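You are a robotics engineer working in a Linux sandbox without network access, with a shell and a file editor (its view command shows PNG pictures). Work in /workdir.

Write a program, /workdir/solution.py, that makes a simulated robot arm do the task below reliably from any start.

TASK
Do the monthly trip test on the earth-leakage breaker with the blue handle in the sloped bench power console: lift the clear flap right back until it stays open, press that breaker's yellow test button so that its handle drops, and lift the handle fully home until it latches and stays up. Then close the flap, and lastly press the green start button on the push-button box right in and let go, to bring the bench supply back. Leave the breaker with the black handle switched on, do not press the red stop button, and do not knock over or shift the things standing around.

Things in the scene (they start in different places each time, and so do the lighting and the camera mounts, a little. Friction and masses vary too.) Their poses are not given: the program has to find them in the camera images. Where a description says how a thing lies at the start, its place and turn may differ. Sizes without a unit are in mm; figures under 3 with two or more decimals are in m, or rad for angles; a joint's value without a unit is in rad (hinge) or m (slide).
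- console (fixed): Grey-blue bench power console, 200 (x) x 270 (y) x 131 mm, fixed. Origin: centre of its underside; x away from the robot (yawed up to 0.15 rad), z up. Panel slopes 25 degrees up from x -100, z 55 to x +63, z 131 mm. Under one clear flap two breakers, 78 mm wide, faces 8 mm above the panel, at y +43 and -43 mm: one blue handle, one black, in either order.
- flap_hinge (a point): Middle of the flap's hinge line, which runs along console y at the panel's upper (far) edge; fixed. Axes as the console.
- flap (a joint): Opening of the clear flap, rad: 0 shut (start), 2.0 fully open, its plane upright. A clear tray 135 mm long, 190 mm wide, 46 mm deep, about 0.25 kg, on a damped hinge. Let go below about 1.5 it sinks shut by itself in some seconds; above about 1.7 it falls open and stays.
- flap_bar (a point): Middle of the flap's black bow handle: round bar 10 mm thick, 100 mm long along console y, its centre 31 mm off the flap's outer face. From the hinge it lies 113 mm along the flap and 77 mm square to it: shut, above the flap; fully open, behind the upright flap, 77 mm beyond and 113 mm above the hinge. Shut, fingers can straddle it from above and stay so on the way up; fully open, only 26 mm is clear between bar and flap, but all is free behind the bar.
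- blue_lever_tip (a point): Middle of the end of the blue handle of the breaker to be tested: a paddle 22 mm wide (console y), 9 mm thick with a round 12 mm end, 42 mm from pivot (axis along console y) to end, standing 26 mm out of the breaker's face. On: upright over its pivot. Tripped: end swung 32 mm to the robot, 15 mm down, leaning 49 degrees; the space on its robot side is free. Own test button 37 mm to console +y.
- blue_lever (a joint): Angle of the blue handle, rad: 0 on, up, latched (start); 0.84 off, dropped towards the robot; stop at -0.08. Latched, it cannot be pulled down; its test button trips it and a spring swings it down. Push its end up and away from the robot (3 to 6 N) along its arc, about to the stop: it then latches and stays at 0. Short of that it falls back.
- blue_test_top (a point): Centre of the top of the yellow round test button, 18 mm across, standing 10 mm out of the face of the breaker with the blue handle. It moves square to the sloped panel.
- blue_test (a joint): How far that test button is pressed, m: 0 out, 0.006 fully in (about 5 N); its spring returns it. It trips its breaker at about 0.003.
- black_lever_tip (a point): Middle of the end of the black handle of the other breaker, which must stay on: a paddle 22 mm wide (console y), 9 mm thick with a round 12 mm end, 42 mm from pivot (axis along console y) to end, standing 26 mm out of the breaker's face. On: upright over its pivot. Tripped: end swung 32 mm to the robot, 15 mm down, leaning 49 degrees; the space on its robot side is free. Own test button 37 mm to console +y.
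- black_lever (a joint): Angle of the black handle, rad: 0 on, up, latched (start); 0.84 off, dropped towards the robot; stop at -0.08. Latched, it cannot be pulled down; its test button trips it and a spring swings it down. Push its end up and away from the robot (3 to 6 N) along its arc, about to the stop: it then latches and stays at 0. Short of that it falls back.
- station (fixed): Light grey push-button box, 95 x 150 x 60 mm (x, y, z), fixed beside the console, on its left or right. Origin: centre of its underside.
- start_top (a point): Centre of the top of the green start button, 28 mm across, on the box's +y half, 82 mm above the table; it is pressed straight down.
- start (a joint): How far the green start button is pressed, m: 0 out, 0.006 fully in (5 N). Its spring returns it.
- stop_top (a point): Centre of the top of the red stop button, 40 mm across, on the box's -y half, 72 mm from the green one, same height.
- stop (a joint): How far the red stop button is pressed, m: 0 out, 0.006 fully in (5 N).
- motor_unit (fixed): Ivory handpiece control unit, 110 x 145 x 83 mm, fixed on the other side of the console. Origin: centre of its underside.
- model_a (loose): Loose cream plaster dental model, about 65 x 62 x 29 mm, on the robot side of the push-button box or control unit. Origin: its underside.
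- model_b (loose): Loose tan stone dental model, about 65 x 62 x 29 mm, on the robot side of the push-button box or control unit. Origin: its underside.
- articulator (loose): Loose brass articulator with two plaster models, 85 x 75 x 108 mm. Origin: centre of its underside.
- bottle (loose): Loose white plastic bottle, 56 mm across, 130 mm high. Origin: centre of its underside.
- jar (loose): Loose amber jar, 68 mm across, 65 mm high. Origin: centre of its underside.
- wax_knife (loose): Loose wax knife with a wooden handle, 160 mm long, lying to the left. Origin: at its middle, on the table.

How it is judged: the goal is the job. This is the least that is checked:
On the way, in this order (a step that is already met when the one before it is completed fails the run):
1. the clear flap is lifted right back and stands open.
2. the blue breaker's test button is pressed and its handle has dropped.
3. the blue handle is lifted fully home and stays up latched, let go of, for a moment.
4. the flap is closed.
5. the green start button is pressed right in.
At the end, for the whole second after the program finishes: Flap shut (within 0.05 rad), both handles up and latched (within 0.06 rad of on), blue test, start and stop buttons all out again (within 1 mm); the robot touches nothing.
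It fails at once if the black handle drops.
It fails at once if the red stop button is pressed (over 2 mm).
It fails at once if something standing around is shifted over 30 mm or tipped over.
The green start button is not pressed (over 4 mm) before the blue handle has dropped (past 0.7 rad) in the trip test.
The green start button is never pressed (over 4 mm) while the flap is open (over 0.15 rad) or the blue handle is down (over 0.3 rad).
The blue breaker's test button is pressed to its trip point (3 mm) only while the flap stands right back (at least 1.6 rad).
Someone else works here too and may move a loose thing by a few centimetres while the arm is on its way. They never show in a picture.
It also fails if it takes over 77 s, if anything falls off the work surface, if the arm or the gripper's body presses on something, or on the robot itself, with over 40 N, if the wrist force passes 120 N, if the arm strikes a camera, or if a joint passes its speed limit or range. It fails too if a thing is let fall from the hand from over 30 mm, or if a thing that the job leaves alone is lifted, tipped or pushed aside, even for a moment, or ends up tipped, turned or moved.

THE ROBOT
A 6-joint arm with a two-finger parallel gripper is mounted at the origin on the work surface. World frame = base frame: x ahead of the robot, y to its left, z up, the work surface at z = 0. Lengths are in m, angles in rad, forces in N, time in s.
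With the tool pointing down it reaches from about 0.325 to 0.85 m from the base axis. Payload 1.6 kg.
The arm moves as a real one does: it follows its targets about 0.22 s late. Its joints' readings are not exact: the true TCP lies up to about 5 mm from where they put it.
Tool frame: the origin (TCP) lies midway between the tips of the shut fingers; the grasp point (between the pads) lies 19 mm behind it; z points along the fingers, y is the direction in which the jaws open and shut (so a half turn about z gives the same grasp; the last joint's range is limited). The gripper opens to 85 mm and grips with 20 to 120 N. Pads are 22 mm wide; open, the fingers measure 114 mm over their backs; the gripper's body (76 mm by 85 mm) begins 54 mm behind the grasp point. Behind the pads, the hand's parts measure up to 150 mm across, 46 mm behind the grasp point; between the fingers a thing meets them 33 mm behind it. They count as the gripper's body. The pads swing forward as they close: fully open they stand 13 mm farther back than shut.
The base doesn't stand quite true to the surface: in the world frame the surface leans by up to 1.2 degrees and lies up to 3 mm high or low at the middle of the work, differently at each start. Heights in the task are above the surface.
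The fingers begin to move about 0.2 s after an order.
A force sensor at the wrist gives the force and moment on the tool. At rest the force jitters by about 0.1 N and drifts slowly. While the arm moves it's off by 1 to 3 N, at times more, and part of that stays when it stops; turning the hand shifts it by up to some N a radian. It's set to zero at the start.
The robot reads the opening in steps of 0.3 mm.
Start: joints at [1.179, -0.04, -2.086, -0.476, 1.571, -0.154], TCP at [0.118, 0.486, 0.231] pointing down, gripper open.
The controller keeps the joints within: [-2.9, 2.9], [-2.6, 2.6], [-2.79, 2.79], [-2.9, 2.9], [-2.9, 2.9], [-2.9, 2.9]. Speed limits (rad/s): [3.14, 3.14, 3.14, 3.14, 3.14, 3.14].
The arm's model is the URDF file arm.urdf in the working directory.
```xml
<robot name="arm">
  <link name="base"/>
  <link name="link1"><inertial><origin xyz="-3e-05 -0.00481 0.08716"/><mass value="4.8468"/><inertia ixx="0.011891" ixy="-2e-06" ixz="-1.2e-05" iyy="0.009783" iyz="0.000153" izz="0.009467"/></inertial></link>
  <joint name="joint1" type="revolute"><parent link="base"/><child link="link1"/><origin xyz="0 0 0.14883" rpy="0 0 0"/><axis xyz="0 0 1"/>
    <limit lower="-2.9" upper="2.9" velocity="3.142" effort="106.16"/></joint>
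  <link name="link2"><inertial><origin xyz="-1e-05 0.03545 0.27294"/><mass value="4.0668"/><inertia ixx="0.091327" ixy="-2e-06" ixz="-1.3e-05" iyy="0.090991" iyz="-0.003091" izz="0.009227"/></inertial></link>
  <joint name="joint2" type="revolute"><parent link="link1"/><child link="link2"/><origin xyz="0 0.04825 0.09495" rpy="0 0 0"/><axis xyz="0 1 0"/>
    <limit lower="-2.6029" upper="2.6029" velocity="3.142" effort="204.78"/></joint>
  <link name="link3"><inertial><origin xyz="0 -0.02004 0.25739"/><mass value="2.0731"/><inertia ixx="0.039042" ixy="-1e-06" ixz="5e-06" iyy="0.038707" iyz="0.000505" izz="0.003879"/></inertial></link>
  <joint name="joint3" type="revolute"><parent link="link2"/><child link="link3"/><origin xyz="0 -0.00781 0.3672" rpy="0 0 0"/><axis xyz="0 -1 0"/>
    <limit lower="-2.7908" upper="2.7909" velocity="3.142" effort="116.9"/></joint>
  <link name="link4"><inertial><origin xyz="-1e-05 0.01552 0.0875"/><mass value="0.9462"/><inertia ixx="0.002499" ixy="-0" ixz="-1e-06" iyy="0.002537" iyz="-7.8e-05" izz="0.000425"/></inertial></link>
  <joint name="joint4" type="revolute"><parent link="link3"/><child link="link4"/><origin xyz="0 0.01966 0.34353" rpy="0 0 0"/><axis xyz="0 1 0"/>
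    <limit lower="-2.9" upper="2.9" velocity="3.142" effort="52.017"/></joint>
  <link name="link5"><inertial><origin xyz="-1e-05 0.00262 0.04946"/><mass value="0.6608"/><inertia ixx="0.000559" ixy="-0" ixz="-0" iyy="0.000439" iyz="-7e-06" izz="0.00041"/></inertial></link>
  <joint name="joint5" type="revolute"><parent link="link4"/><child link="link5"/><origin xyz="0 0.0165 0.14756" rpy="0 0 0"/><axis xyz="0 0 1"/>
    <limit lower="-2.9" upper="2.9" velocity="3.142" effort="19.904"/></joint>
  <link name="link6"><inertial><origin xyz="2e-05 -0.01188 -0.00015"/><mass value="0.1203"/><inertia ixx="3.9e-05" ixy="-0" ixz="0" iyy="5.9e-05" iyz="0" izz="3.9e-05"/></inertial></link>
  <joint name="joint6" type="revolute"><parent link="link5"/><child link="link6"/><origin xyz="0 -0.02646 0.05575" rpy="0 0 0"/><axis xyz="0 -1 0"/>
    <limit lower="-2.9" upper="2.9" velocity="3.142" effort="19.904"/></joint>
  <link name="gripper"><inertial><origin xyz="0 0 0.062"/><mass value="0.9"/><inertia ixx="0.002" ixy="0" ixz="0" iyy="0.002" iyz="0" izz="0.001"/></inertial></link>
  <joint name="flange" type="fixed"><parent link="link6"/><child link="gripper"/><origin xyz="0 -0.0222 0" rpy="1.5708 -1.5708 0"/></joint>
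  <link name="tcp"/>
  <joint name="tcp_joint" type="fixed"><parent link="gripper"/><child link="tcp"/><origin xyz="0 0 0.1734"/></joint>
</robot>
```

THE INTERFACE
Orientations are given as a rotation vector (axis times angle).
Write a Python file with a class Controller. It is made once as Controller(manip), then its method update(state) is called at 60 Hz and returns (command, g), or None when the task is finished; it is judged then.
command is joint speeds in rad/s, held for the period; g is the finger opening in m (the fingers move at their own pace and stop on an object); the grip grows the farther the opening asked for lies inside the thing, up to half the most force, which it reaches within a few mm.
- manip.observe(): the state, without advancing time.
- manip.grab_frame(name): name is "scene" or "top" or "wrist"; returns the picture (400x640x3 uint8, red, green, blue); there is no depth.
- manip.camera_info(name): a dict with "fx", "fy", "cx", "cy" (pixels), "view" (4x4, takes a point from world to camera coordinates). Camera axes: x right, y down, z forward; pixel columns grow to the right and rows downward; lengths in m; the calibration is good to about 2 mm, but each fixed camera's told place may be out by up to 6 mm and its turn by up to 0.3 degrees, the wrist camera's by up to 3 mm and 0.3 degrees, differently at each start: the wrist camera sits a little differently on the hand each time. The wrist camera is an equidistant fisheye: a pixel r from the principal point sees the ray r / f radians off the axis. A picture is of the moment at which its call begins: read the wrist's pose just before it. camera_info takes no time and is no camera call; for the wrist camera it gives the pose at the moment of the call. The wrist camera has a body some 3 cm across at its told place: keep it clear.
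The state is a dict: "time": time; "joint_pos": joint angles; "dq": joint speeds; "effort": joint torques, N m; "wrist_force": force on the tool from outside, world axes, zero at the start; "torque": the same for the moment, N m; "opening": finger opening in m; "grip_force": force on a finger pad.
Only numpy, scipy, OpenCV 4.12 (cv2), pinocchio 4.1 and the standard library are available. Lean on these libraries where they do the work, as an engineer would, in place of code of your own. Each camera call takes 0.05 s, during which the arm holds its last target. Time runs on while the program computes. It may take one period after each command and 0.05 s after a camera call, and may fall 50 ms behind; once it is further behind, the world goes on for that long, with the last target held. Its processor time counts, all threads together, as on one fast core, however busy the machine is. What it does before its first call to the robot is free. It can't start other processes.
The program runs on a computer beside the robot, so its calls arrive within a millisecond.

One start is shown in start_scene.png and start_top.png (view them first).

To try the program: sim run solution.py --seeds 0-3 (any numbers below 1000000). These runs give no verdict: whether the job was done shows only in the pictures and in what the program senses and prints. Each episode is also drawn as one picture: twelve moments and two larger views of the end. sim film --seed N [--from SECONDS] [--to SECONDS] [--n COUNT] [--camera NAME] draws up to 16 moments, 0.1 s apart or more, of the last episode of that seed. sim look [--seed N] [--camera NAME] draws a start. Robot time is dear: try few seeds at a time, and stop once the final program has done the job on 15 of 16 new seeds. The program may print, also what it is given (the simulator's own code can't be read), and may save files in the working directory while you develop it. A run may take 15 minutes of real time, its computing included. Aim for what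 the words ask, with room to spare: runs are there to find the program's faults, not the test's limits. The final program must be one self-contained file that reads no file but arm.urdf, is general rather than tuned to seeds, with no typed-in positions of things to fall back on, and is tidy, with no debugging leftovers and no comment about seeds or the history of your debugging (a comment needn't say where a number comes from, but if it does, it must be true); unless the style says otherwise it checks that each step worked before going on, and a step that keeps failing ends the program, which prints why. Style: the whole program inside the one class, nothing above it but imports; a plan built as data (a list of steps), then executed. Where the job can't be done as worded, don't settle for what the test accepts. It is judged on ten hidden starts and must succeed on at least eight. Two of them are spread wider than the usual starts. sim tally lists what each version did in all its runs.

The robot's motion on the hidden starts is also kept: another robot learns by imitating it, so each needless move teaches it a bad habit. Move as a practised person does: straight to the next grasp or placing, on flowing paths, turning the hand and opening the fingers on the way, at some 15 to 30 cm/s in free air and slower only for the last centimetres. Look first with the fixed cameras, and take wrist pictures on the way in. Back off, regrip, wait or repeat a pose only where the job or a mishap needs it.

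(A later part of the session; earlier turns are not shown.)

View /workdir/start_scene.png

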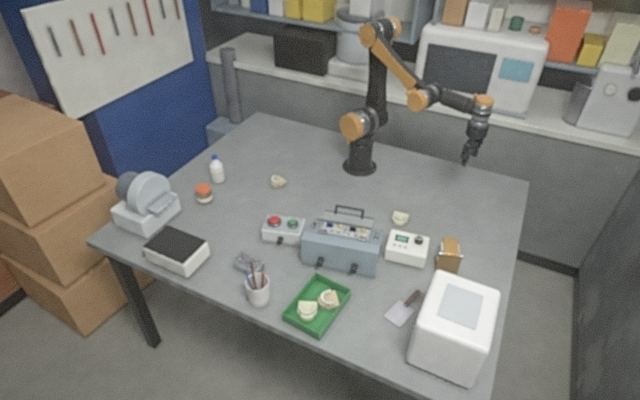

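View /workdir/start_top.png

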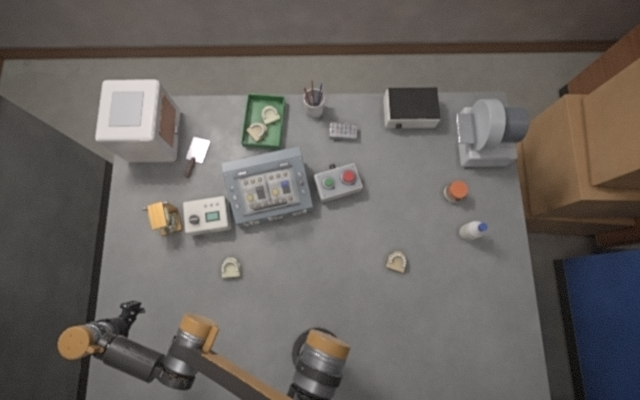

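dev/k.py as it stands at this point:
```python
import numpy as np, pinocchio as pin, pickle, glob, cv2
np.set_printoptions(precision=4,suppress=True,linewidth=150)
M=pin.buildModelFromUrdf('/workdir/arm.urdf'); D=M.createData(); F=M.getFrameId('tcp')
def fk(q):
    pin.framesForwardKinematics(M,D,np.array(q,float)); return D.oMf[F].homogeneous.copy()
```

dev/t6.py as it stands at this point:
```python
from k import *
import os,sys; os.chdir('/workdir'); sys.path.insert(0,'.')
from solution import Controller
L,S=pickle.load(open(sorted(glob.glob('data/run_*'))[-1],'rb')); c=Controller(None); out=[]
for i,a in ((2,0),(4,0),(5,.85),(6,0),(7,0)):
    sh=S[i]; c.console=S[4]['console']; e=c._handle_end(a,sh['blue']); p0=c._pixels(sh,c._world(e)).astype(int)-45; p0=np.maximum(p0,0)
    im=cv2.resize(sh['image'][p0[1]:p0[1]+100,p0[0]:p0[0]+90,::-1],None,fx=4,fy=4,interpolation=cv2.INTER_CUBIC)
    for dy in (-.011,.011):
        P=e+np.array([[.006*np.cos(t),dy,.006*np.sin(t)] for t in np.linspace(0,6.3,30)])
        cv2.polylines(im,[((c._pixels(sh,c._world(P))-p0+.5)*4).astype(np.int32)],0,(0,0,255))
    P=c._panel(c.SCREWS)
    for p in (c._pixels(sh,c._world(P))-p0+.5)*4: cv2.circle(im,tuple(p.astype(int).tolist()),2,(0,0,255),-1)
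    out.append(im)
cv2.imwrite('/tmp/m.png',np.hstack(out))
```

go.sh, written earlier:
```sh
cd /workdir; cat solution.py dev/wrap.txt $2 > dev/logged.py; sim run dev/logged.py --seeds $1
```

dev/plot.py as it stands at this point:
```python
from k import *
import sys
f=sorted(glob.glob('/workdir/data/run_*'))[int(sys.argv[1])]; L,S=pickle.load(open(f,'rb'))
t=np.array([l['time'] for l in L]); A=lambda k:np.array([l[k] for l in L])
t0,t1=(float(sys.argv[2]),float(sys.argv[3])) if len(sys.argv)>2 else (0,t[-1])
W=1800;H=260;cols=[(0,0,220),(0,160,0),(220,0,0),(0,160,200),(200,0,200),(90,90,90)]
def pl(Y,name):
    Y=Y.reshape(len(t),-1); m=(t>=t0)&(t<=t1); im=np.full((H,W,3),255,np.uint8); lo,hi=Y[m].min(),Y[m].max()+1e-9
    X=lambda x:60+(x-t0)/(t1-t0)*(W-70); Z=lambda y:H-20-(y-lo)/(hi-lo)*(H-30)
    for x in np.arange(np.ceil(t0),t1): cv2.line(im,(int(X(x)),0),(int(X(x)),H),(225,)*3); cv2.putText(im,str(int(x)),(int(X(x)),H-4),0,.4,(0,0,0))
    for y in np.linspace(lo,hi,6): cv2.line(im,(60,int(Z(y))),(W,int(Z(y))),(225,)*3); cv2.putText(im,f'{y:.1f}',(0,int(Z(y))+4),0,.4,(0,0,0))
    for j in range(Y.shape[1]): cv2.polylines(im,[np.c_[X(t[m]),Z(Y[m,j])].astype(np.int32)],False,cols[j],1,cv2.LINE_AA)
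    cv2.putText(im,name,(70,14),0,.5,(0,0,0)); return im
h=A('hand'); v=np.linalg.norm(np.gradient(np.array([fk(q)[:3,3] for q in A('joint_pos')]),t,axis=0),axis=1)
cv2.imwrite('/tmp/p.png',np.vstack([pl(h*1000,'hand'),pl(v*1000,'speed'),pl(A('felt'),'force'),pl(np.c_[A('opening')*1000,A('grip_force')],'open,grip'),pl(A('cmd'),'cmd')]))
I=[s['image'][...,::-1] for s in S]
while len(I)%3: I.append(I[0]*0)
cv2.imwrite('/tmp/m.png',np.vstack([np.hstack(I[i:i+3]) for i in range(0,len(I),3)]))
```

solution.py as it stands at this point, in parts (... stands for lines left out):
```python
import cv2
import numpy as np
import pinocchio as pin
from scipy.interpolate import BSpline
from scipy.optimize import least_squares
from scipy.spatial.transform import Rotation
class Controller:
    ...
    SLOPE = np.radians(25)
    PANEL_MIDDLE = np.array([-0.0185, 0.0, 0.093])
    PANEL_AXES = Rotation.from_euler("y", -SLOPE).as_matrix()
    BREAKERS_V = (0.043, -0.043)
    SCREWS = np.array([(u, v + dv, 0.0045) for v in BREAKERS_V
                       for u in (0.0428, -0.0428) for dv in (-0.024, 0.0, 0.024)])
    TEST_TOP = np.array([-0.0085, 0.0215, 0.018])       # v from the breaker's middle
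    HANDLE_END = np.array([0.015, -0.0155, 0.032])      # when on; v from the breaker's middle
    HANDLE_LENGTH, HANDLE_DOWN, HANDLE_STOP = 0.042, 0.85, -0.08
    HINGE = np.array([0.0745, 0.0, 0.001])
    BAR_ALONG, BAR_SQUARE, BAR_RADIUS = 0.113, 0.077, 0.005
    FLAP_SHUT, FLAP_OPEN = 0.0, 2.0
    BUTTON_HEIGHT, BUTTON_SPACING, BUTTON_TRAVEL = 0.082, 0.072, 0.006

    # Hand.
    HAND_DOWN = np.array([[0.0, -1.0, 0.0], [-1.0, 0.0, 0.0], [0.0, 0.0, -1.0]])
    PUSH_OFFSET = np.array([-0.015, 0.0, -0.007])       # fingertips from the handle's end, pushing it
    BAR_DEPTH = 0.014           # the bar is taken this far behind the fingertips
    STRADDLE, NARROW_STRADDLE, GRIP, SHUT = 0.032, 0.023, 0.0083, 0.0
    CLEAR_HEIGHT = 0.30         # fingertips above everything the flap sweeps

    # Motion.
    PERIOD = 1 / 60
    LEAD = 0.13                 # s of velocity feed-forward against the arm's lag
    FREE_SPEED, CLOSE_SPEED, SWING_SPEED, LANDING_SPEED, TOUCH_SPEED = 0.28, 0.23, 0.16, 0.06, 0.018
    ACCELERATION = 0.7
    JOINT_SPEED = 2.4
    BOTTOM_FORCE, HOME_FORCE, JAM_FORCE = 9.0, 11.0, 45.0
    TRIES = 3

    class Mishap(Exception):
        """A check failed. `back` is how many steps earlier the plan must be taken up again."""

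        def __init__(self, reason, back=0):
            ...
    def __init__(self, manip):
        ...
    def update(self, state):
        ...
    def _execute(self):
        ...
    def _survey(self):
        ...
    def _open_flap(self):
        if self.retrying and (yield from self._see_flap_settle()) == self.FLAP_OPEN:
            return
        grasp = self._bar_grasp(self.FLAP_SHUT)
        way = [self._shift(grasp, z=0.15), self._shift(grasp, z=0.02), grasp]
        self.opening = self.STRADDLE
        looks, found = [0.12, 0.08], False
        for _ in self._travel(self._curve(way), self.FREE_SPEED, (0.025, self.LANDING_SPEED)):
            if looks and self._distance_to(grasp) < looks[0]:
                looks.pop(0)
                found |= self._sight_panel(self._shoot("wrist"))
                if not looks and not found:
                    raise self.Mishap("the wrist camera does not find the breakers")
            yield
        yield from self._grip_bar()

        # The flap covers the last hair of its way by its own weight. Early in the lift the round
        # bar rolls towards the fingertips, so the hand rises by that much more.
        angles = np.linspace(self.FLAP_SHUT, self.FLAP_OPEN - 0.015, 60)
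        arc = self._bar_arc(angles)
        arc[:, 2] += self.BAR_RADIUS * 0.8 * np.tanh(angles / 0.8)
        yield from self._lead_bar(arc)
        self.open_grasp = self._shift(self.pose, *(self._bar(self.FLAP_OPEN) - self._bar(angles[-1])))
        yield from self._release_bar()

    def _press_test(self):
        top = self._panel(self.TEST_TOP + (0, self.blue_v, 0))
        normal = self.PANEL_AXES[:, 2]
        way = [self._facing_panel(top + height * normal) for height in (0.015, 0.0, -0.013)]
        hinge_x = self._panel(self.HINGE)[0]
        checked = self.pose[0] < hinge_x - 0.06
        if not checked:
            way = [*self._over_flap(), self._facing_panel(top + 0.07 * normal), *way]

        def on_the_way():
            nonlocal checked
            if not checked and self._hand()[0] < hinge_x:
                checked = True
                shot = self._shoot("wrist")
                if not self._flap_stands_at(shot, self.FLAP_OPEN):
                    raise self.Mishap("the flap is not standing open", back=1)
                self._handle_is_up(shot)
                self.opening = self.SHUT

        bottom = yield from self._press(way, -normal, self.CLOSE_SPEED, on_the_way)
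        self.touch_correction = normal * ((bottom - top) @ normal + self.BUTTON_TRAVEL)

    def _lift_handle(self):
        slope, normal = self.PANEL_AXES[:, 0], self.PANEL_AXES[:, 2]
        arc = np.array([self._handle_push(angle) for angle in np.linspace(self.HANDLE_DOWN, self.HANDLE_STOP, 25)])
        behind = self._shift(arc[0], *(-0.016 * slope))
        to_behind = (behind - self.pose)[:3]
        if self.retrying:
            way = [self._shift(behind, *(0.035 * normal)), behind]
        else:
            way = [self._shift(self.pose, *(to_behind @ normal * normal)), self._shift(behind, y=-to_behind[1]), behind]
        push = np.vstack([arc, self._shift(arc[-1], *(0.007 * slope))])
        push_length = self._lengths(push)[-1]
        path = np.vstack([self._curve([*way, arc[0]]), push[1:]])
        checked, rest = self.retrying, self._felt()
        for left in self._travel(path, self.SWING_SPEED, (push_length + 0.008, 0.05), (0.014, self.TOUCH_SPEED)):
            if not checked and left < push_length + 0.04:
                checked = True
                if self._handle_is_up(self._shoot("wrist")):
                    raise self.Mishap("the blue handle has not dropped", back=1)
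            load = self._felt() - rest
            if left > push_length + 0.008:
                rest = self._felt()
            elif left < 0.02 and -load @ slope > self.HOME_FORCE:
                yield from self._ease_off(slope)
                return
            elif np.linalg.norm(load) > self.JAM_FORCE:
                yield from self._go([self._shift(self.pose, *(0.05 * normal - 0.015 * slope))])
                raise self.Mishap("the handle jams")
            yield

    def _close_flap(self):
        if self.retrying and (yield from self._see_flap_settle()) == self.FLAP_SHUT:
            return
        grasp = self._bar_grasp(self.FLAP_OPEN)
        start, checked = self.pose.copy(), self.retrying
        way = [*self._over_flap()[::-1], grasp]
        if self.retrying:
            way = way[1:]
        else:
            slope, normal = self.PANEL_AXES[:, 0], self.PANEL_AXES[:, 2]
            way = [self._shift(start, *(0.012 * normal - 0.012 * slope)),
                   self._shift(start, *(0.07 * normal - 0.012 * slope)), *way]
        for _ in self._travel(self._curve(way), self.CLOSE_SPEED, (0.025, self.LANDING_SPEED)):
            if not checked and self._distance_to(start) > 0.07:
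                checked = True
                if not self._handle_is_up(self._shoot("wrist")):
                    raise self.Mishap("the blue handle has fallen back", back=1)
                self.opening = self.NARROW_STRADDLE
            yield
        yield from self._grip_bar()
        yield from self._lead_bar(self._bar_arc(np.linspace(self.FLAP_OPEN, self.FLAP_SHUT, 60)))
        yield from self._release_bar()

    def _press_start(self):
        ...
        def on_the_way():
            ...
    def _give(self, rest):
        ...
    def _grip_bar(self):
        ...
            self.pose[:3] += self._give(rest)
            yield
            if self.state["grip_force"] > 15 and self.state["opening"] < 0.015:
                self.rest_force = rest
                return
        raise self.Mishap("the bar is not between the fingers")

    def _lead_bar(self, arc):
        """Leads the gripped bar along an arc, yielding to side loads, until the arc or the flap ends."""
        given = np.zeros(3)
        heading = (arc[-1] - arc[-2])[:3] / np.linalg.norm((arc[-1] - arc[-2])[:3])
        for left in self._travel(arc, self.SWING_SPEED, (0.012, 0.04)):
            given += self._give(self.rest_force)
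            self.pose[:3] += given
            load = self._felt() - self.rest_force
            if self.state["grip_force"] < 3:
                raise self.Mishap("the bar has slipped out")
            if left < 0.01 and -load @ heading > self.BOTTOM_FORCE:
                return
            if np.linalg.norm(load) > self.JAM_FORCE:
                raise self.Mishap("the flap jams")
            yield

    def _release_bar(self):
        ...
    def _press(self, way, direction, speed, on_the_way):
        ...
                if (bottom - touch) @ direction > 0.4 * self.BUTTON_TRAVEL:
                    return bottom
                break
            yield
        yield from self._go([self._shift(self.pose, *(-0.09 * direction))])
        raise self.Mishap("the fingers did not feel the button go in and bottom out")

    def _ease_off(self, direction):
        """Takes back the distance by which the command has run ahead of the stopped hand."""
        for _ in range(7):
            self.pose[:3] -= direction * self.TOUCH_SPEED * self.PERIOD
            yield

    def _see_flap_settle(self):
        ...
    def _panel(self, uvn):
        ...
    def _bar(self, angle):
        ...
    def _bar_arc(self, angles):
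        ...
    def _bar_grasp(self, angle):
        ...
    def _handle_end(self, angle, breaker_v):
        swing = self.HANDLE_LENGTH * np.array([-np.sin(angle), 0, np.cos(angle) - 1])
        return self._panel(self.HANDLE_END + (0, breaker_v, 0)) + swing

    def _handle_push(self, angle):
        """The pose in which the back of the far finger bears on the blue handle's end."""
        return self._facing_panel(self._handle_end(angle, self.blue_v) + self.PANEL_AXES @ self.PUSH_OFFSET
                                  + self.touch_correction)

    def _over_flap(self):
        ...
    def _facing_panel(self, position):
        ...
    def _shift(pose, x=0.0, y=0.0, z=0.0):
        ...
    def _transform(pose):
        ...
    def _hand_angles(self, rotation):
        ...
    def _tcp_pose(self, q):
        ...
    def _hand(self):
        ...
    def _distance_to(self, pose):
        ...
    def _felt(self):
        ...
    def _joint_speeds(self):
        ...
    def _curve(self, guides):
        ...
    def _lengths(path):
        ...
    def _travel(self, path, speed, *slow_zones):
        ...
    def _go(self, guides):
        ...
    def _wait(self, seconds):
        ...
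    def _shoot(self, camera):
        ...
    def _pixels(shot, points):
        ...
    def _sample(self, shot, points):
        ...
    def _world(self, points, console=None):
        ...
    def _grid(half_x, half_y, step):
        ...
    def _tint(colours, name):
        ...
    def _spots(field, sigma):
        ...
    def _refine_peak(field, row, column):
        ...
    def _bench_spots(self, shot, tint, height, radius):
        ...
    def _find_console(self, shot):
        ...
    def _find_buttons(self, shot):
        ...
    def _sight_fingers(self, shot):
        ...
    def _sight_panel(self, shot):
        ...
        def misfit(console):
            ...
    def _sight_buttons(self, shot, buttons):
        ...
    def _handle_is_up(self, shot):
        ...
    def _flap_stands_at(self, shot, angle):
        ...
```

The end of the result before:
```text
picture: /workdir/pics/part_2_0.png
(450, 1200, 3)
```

```bash
cd /workdir/dev; cat > t6.py <<'E'
from k import *
import os,sys; os.chdir('/workdir'); sys.path.insert(0,'.')
from solution import Controller
rows=[]
for k in (-2,-1):
  L,S=pickle.load(open(sorted(glob.glob('data/run_*'))[k],'rb')); c=Controller(None); out=[]
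  for i,a in ((4,0),(5,.85),(6,0),(8,None)):
    sh=S[i]; c.console=S[4]['console']
    if a is None:
        l=min(L,key=lambda l:abs(l['time']-sh['t'])); T=fk(l['joint_pos']); p0=np.array([275,225]); im=cv2.resize(np.uint8(255*(sh['image'][225:325,275:365,::-1]/255.)**.5),None,fx=5,fy=5,interpolation=cv2.INTER_CUBIC)
        for z in (0,-.01,-.02,-.03):
            for y in (-.015,-.01,-.005,0,.005,.01,.015):
                p=(c._pixels(sh,T[:3,:3]@(.011,y,z)+T[:3,3])-p0+.5)*5; cv2.circle(im,tuple(p.astype(int).tolist()),2,(0,0,255),-1)
        out.append(im); continue
    e=c._handle_end(a,sh['blue']); p0=c._pixels(sh,c._world(e)).astype(int)-45
    im=cv2.resize(sh['image'][p0[1]:p0[1]+100,p0[0]:p0[0]+90,::-1],None,fx=5,fy=5,interpolation=cv2.INTER_CUBIC)
    for dy in (-.011,.011):
        P=e+np.array([[.006*np.cos(t),dy,.006*np.sin(t)] for t in np.linspace(0,6.3,30)])
        cv2.polylines(im,[((c._pixels(sh,c._world(P))-p0+.5)*5).astype(np.int32)],0,(0,0,255))
    for p in (c._pixels(sh,c._world(c._panel(np.vstack([c.SCREWS,c.TEST_TOP+(0,sh['blue'],0)]))))-p0+.5)*5: cv2.circle(im,tuple(p.astype(int).tolist()),2,(0,0,255),-1)
    out.append(im)
  rows.append(np.hstack(out))
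cv2.imwrite('/tmp/m.png',np.vstack(rows))
E
python t6.py
```

View /tmp/m.png

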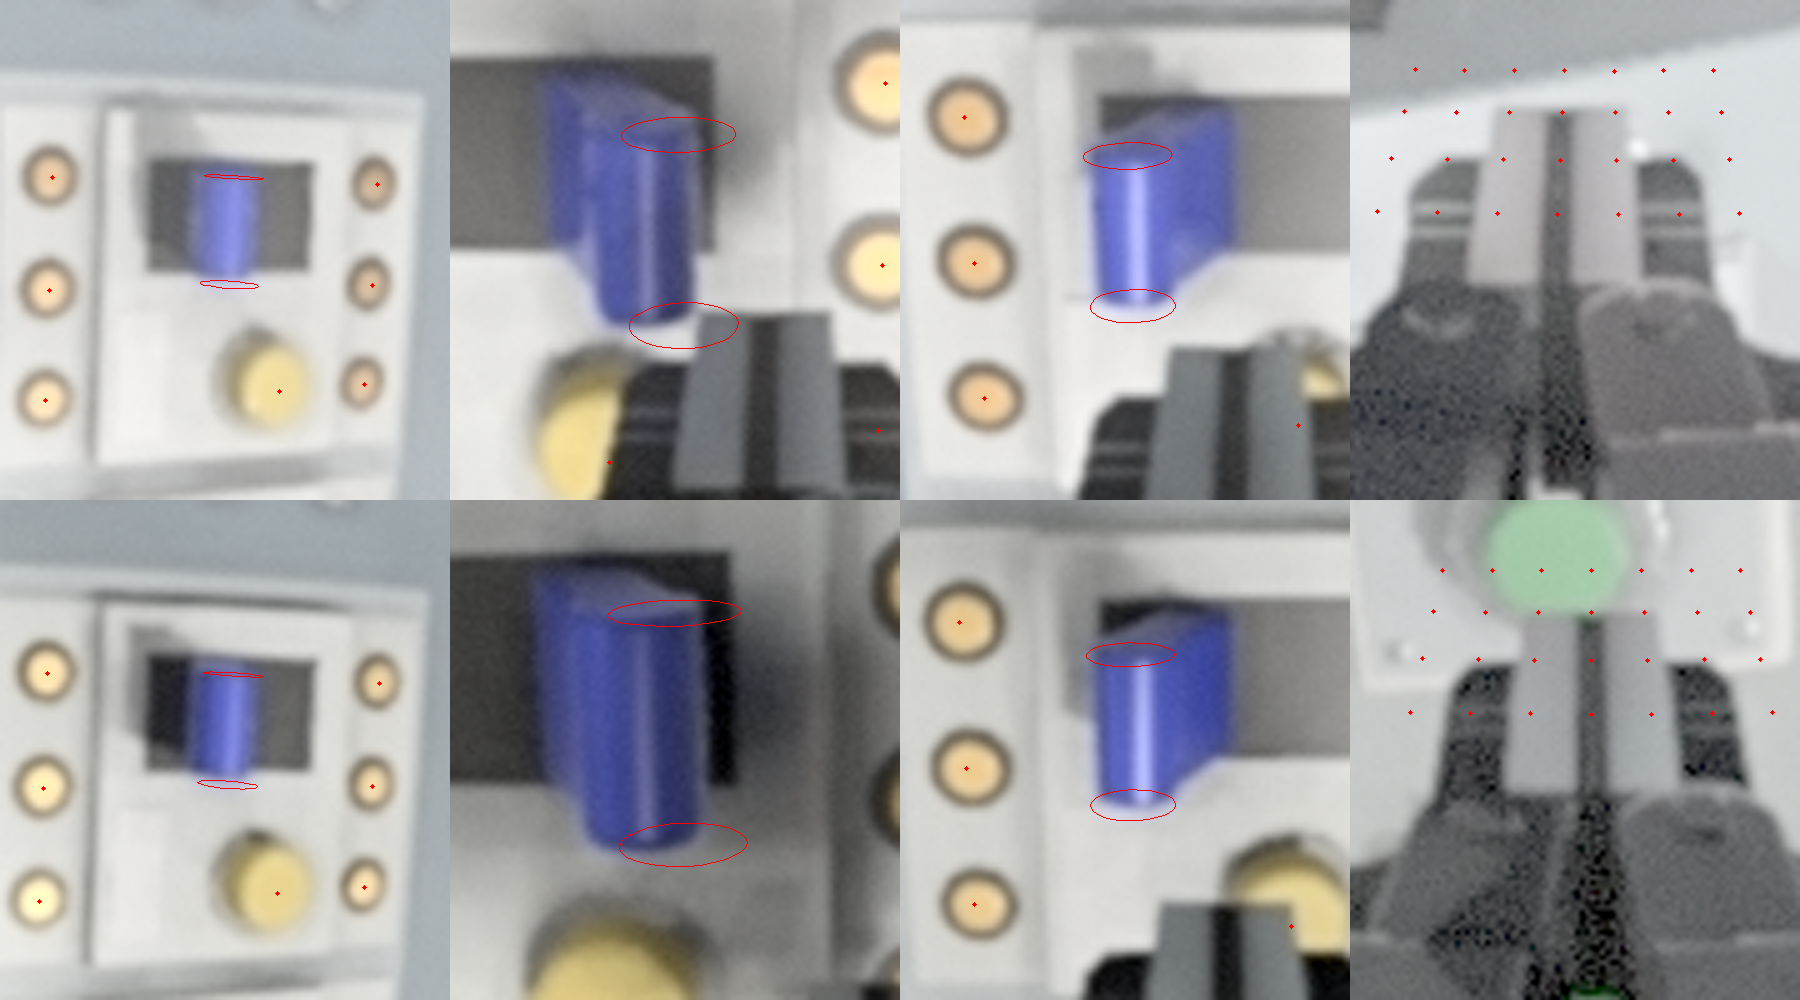

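```bash
cd /workdir; python - <<'E'
s=open('solution.py').read()
def R(a,b,n=1):
    global s
    assert s.count(a)==n,a
    s=s.replace(a,b)
def BLOCK(a,b,new):
    global s
    i=s.index(a); j=s.index(b,i); s=s[:i]+new+s[j:]
R("""np.array([0.015, -0.0155, 0.032])      # when on; v from the breaker's middle
    HANDLE_LENGTH, HANDLE_DOWN, HANDLE_STOP = 0.042,""","""np.array([0.0145, -0.0155, 0.029])     # centre of the round end when on; v likewise
    HANDLE_ARM, HANDLE_DOWN, HANDLE_STOP = 0.036,""")
R("self.HANDLE_LENGTH","self.HANDLE_ARM")
R("""    PUSH_OFFSET = np.array([-0.015, 0.0, -0.007])       # fingertips from the handle's end, pushing it
""","""    PUSH_FIRST = np.array([-0.019, 0.0, -0.013])        # fingertips from the handle's end, dropped
    PUSH_LAST = np.array([-0.0155, 0.0, -0.006])        # and at its stop
""")
R("""        return self._facing_panel(self._handle_end(angle, self.blue_v) + self.PANEL_AXES @ self.PUSH_OFFSET
                                  + self.touch_correction)""","""        share = (angle - self.HANDLE_DOWN) / (self.HANDLE_STOP - self.HANDLE_DOWN)
        offset = self.PANEL_AXES @ (self.PUSH_FIRST + share * (self.PUSH_LAST - self.PUSH_FIRST))
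        return self._facing_panel(self._handle_end(angle, self.blue_v) + offset + self.touch_correction)""")
R("self._shift(arc[-1], *(0.007 * slope))","self._shift(arc[-1], x=0.008)")
R("(0.014, self.TOUCH_SPEED)","(0.015, self.TOUCH_SPEED)")
R("""-load @ slope > self.HOME_FORCE:
                yield from self._ease_off(slope)""","""-load[0] > self.HOME_FORCE:
                yield from self._ease_off(np.array([1.0, 0.0, 0.0]))""")
R("-0.016 * slope","-0.014 * slope")
R("0.06, 0.018","0.06, 0.016")
R("9.0, 11.0, 45.0","9.0, 11.0, 60.0")
BLOCK("        # The flap covers","    def _press_test",'''        # Early in the lift the round bar rolls towards the fingertips, so the hand rises by that
        # much more. Bearing slightly towards the hinge keeps the bar from wedging between the pads.
        angles = np.linspace(self.FLAP_SHUT, self.FLAP_OPEN + 0.05, 80)
        arc = self._bar_arc(angles)
        arc[:, 0] += 0.0008 * np.tanh(angles / 0.08)
        arc[:, 2] += self.BAR_RADIUS * 0.7 * np.tanh(angles / 0.8)
        yield from self._lead_bar(arc, (0.014, 0.022))
        self.open_grasp = self.pose.copy()
        yield from self._release_bar()

''')
R("self._lead_bar(self._bar_arc(np.linspace(self.FLAP_OPEN, self.FLAP_SHUT, 60)))","self._lead_bar(self._bar_arc(np.linspace(self.FLAP_OPEN, self.FLAP_SHUT, 80)), (0.01, 0.035))")
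R("def _lead_bar(self, arc):","def _lead_bar(self, arc, slow_zone):")
R("self.SWING_SPEED, (0.012, 0.04))","self.SWING_SPEED, slow_zone)")
R("""            if left < 0.01 and -load @ heading > self.BOTTOM_FORCE:
                return""","""            if left < slow_zone[0] and -load @ heading > self.BOTTOM_FORCE:
                yield from self._ease_off(heading, slow_zone[1])
                return""")
R("def _ease_off(self, direction):","def _ease_off(self, direction, speed=TOUCH_SPEED):")
R("direction * self.TOUCH_SPEED * self.PERIOD","direction * speed * self.PERIOD")
R("for _ in range(7):","for _ in range(8):")
R("0.28, 0.23, 0.16,","0.28, 0.23, 0.15,")
open('solution.py','w').write(s)
E
cat > dev/forces.py <<'E'
from k import *
import sys
fs=sorted(glob.glob('/workdir/data/run_*'))[-int(sys.argv[1]):]; ims=[]
for f in fs:
    L,S=pickle.load(open(f,'rb')); im=np.full((260,1800,3),255,np.uint8); t=np.array([l['time'] for l in L]); F=np.array([l['felt'] for l in L])
    for y in range(-40,41,10): cv2.line(im,(0,130-y*3),(1800,130-y*3),(215,)*3); cv2.putText(im,str(y),(0,134-y*3),0,.4,0)
    for x in range(25): cv2.putText(im,str(x),(x*72,255),0,.4,0)
    for j,c in enumerate([(0,0,220),(0,160,0),(220,0,0)]): cv2.polylines(im,[np.c_[t*72,130-F[:,j]*3].astype(np.int32)],0,c,1,16)
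    ims.append(im)
cv2.imwrite('/tmp/p.png',np.vstack(ims))
E
cd dev; sh go.sh 0; sh go.sh 5; sh go.sh 43; python forces.py 3
```

View /tmp/p.png

```text
seed 0: ran (24.67 s, 0.17 s of it while the program computed)
  peaks (forces smoothed over 0.04 s; joint_speed as a share of its limit): {'wrist_N': 40.68, 'joint_speed': 0.52}
  printed:
    0.2 s, done: find the console and the push-button box
      panel True 10 [ 5.369e-01 -1.085e-01 -2.000e-04  5.000e-04  9.000e-03 -6.113e-01]
      panel True 10 [ 5.368e-01 -1.085e-01 -4.000e-04  1.000e-04  1.100e-02 -6.111e-01]
    7.4 s, done: lift the flap right back
    11.0 s, done: press the blue breaker's test button
    13.2 s, done: lift the blue handle home
    19.0 s, done: close the flap
      button shift [ 1.5 -3.2 -0. ]
    23.3 s, done: press the green start button
      touch [ 0.5  0.  -1.1]
seed 0 drawn, picture: /workdir/pics/film_7_0.png
1 run
seed 5: ran (23.95 s, 0.53 s of it while the program computed)
  peaks (forces smoothed over 0.04 s; joint_speed as a share of its limit): {'wrist_N': 49.15, 'joint_speed': 0.43}
  printed:
    0.6 s, done: find the console and the push-button box
      panel True 9 [ 0.5041  0.0708 -0.0042  0.0108  0.0016 -0.3073]
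      panel False 0 [ 0.5041  0.0708 -0.0042  0.0108  0.0016 -0.3073]
    7.2 s, done: lift the flap right back
    10.6 s, done: press the blue breaker's test button
    12.8 s, done: lift the blue handle home
    18.6 s, done: close the flap
      button shift [ 0.8 -1.4 -0. ]
    22.6 s, done: press the green start button
      touch [-0.9 -0.   2. ]
seed 5 drawn, picture: /workdir/pics/film_8_5.png
1 run
seed 43: ran (30.48 s)
  peaks (forces smoothed over 0.04 s; joint_speed as a share of its limit): {'wrist_N': 37.23, 'joint_speed': 0.51}
  printed:
    0.1 s, done: find the console and the push-button box
      panel True 7 [ 0.6467 -0.1166  0.0007 -0.0142  0.0128 -0.2137]
      panel True 7 [ 0.6459 -0.1162  0.0053 -0.0199 -0.0034 -0.2116]
    7.7 s, done: lift the flap right back
    8.9 s, failed to lift the flap right back: the flap is not standing open
    11.7 s, done: lift the flap right back
    16.6 s, done: press the blue breaker's test button
    18.8 s, done: lift the blue handle home
    24.7 s, done: close the flap
      button shift [ 0.2 -0.8  0. ]
    29.2 s, done: press the green start button
      touch [ 2.   0.  -4.3]
seed 43 drawn, picture: /workdir/pics/film_9_43.png
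1 run
```

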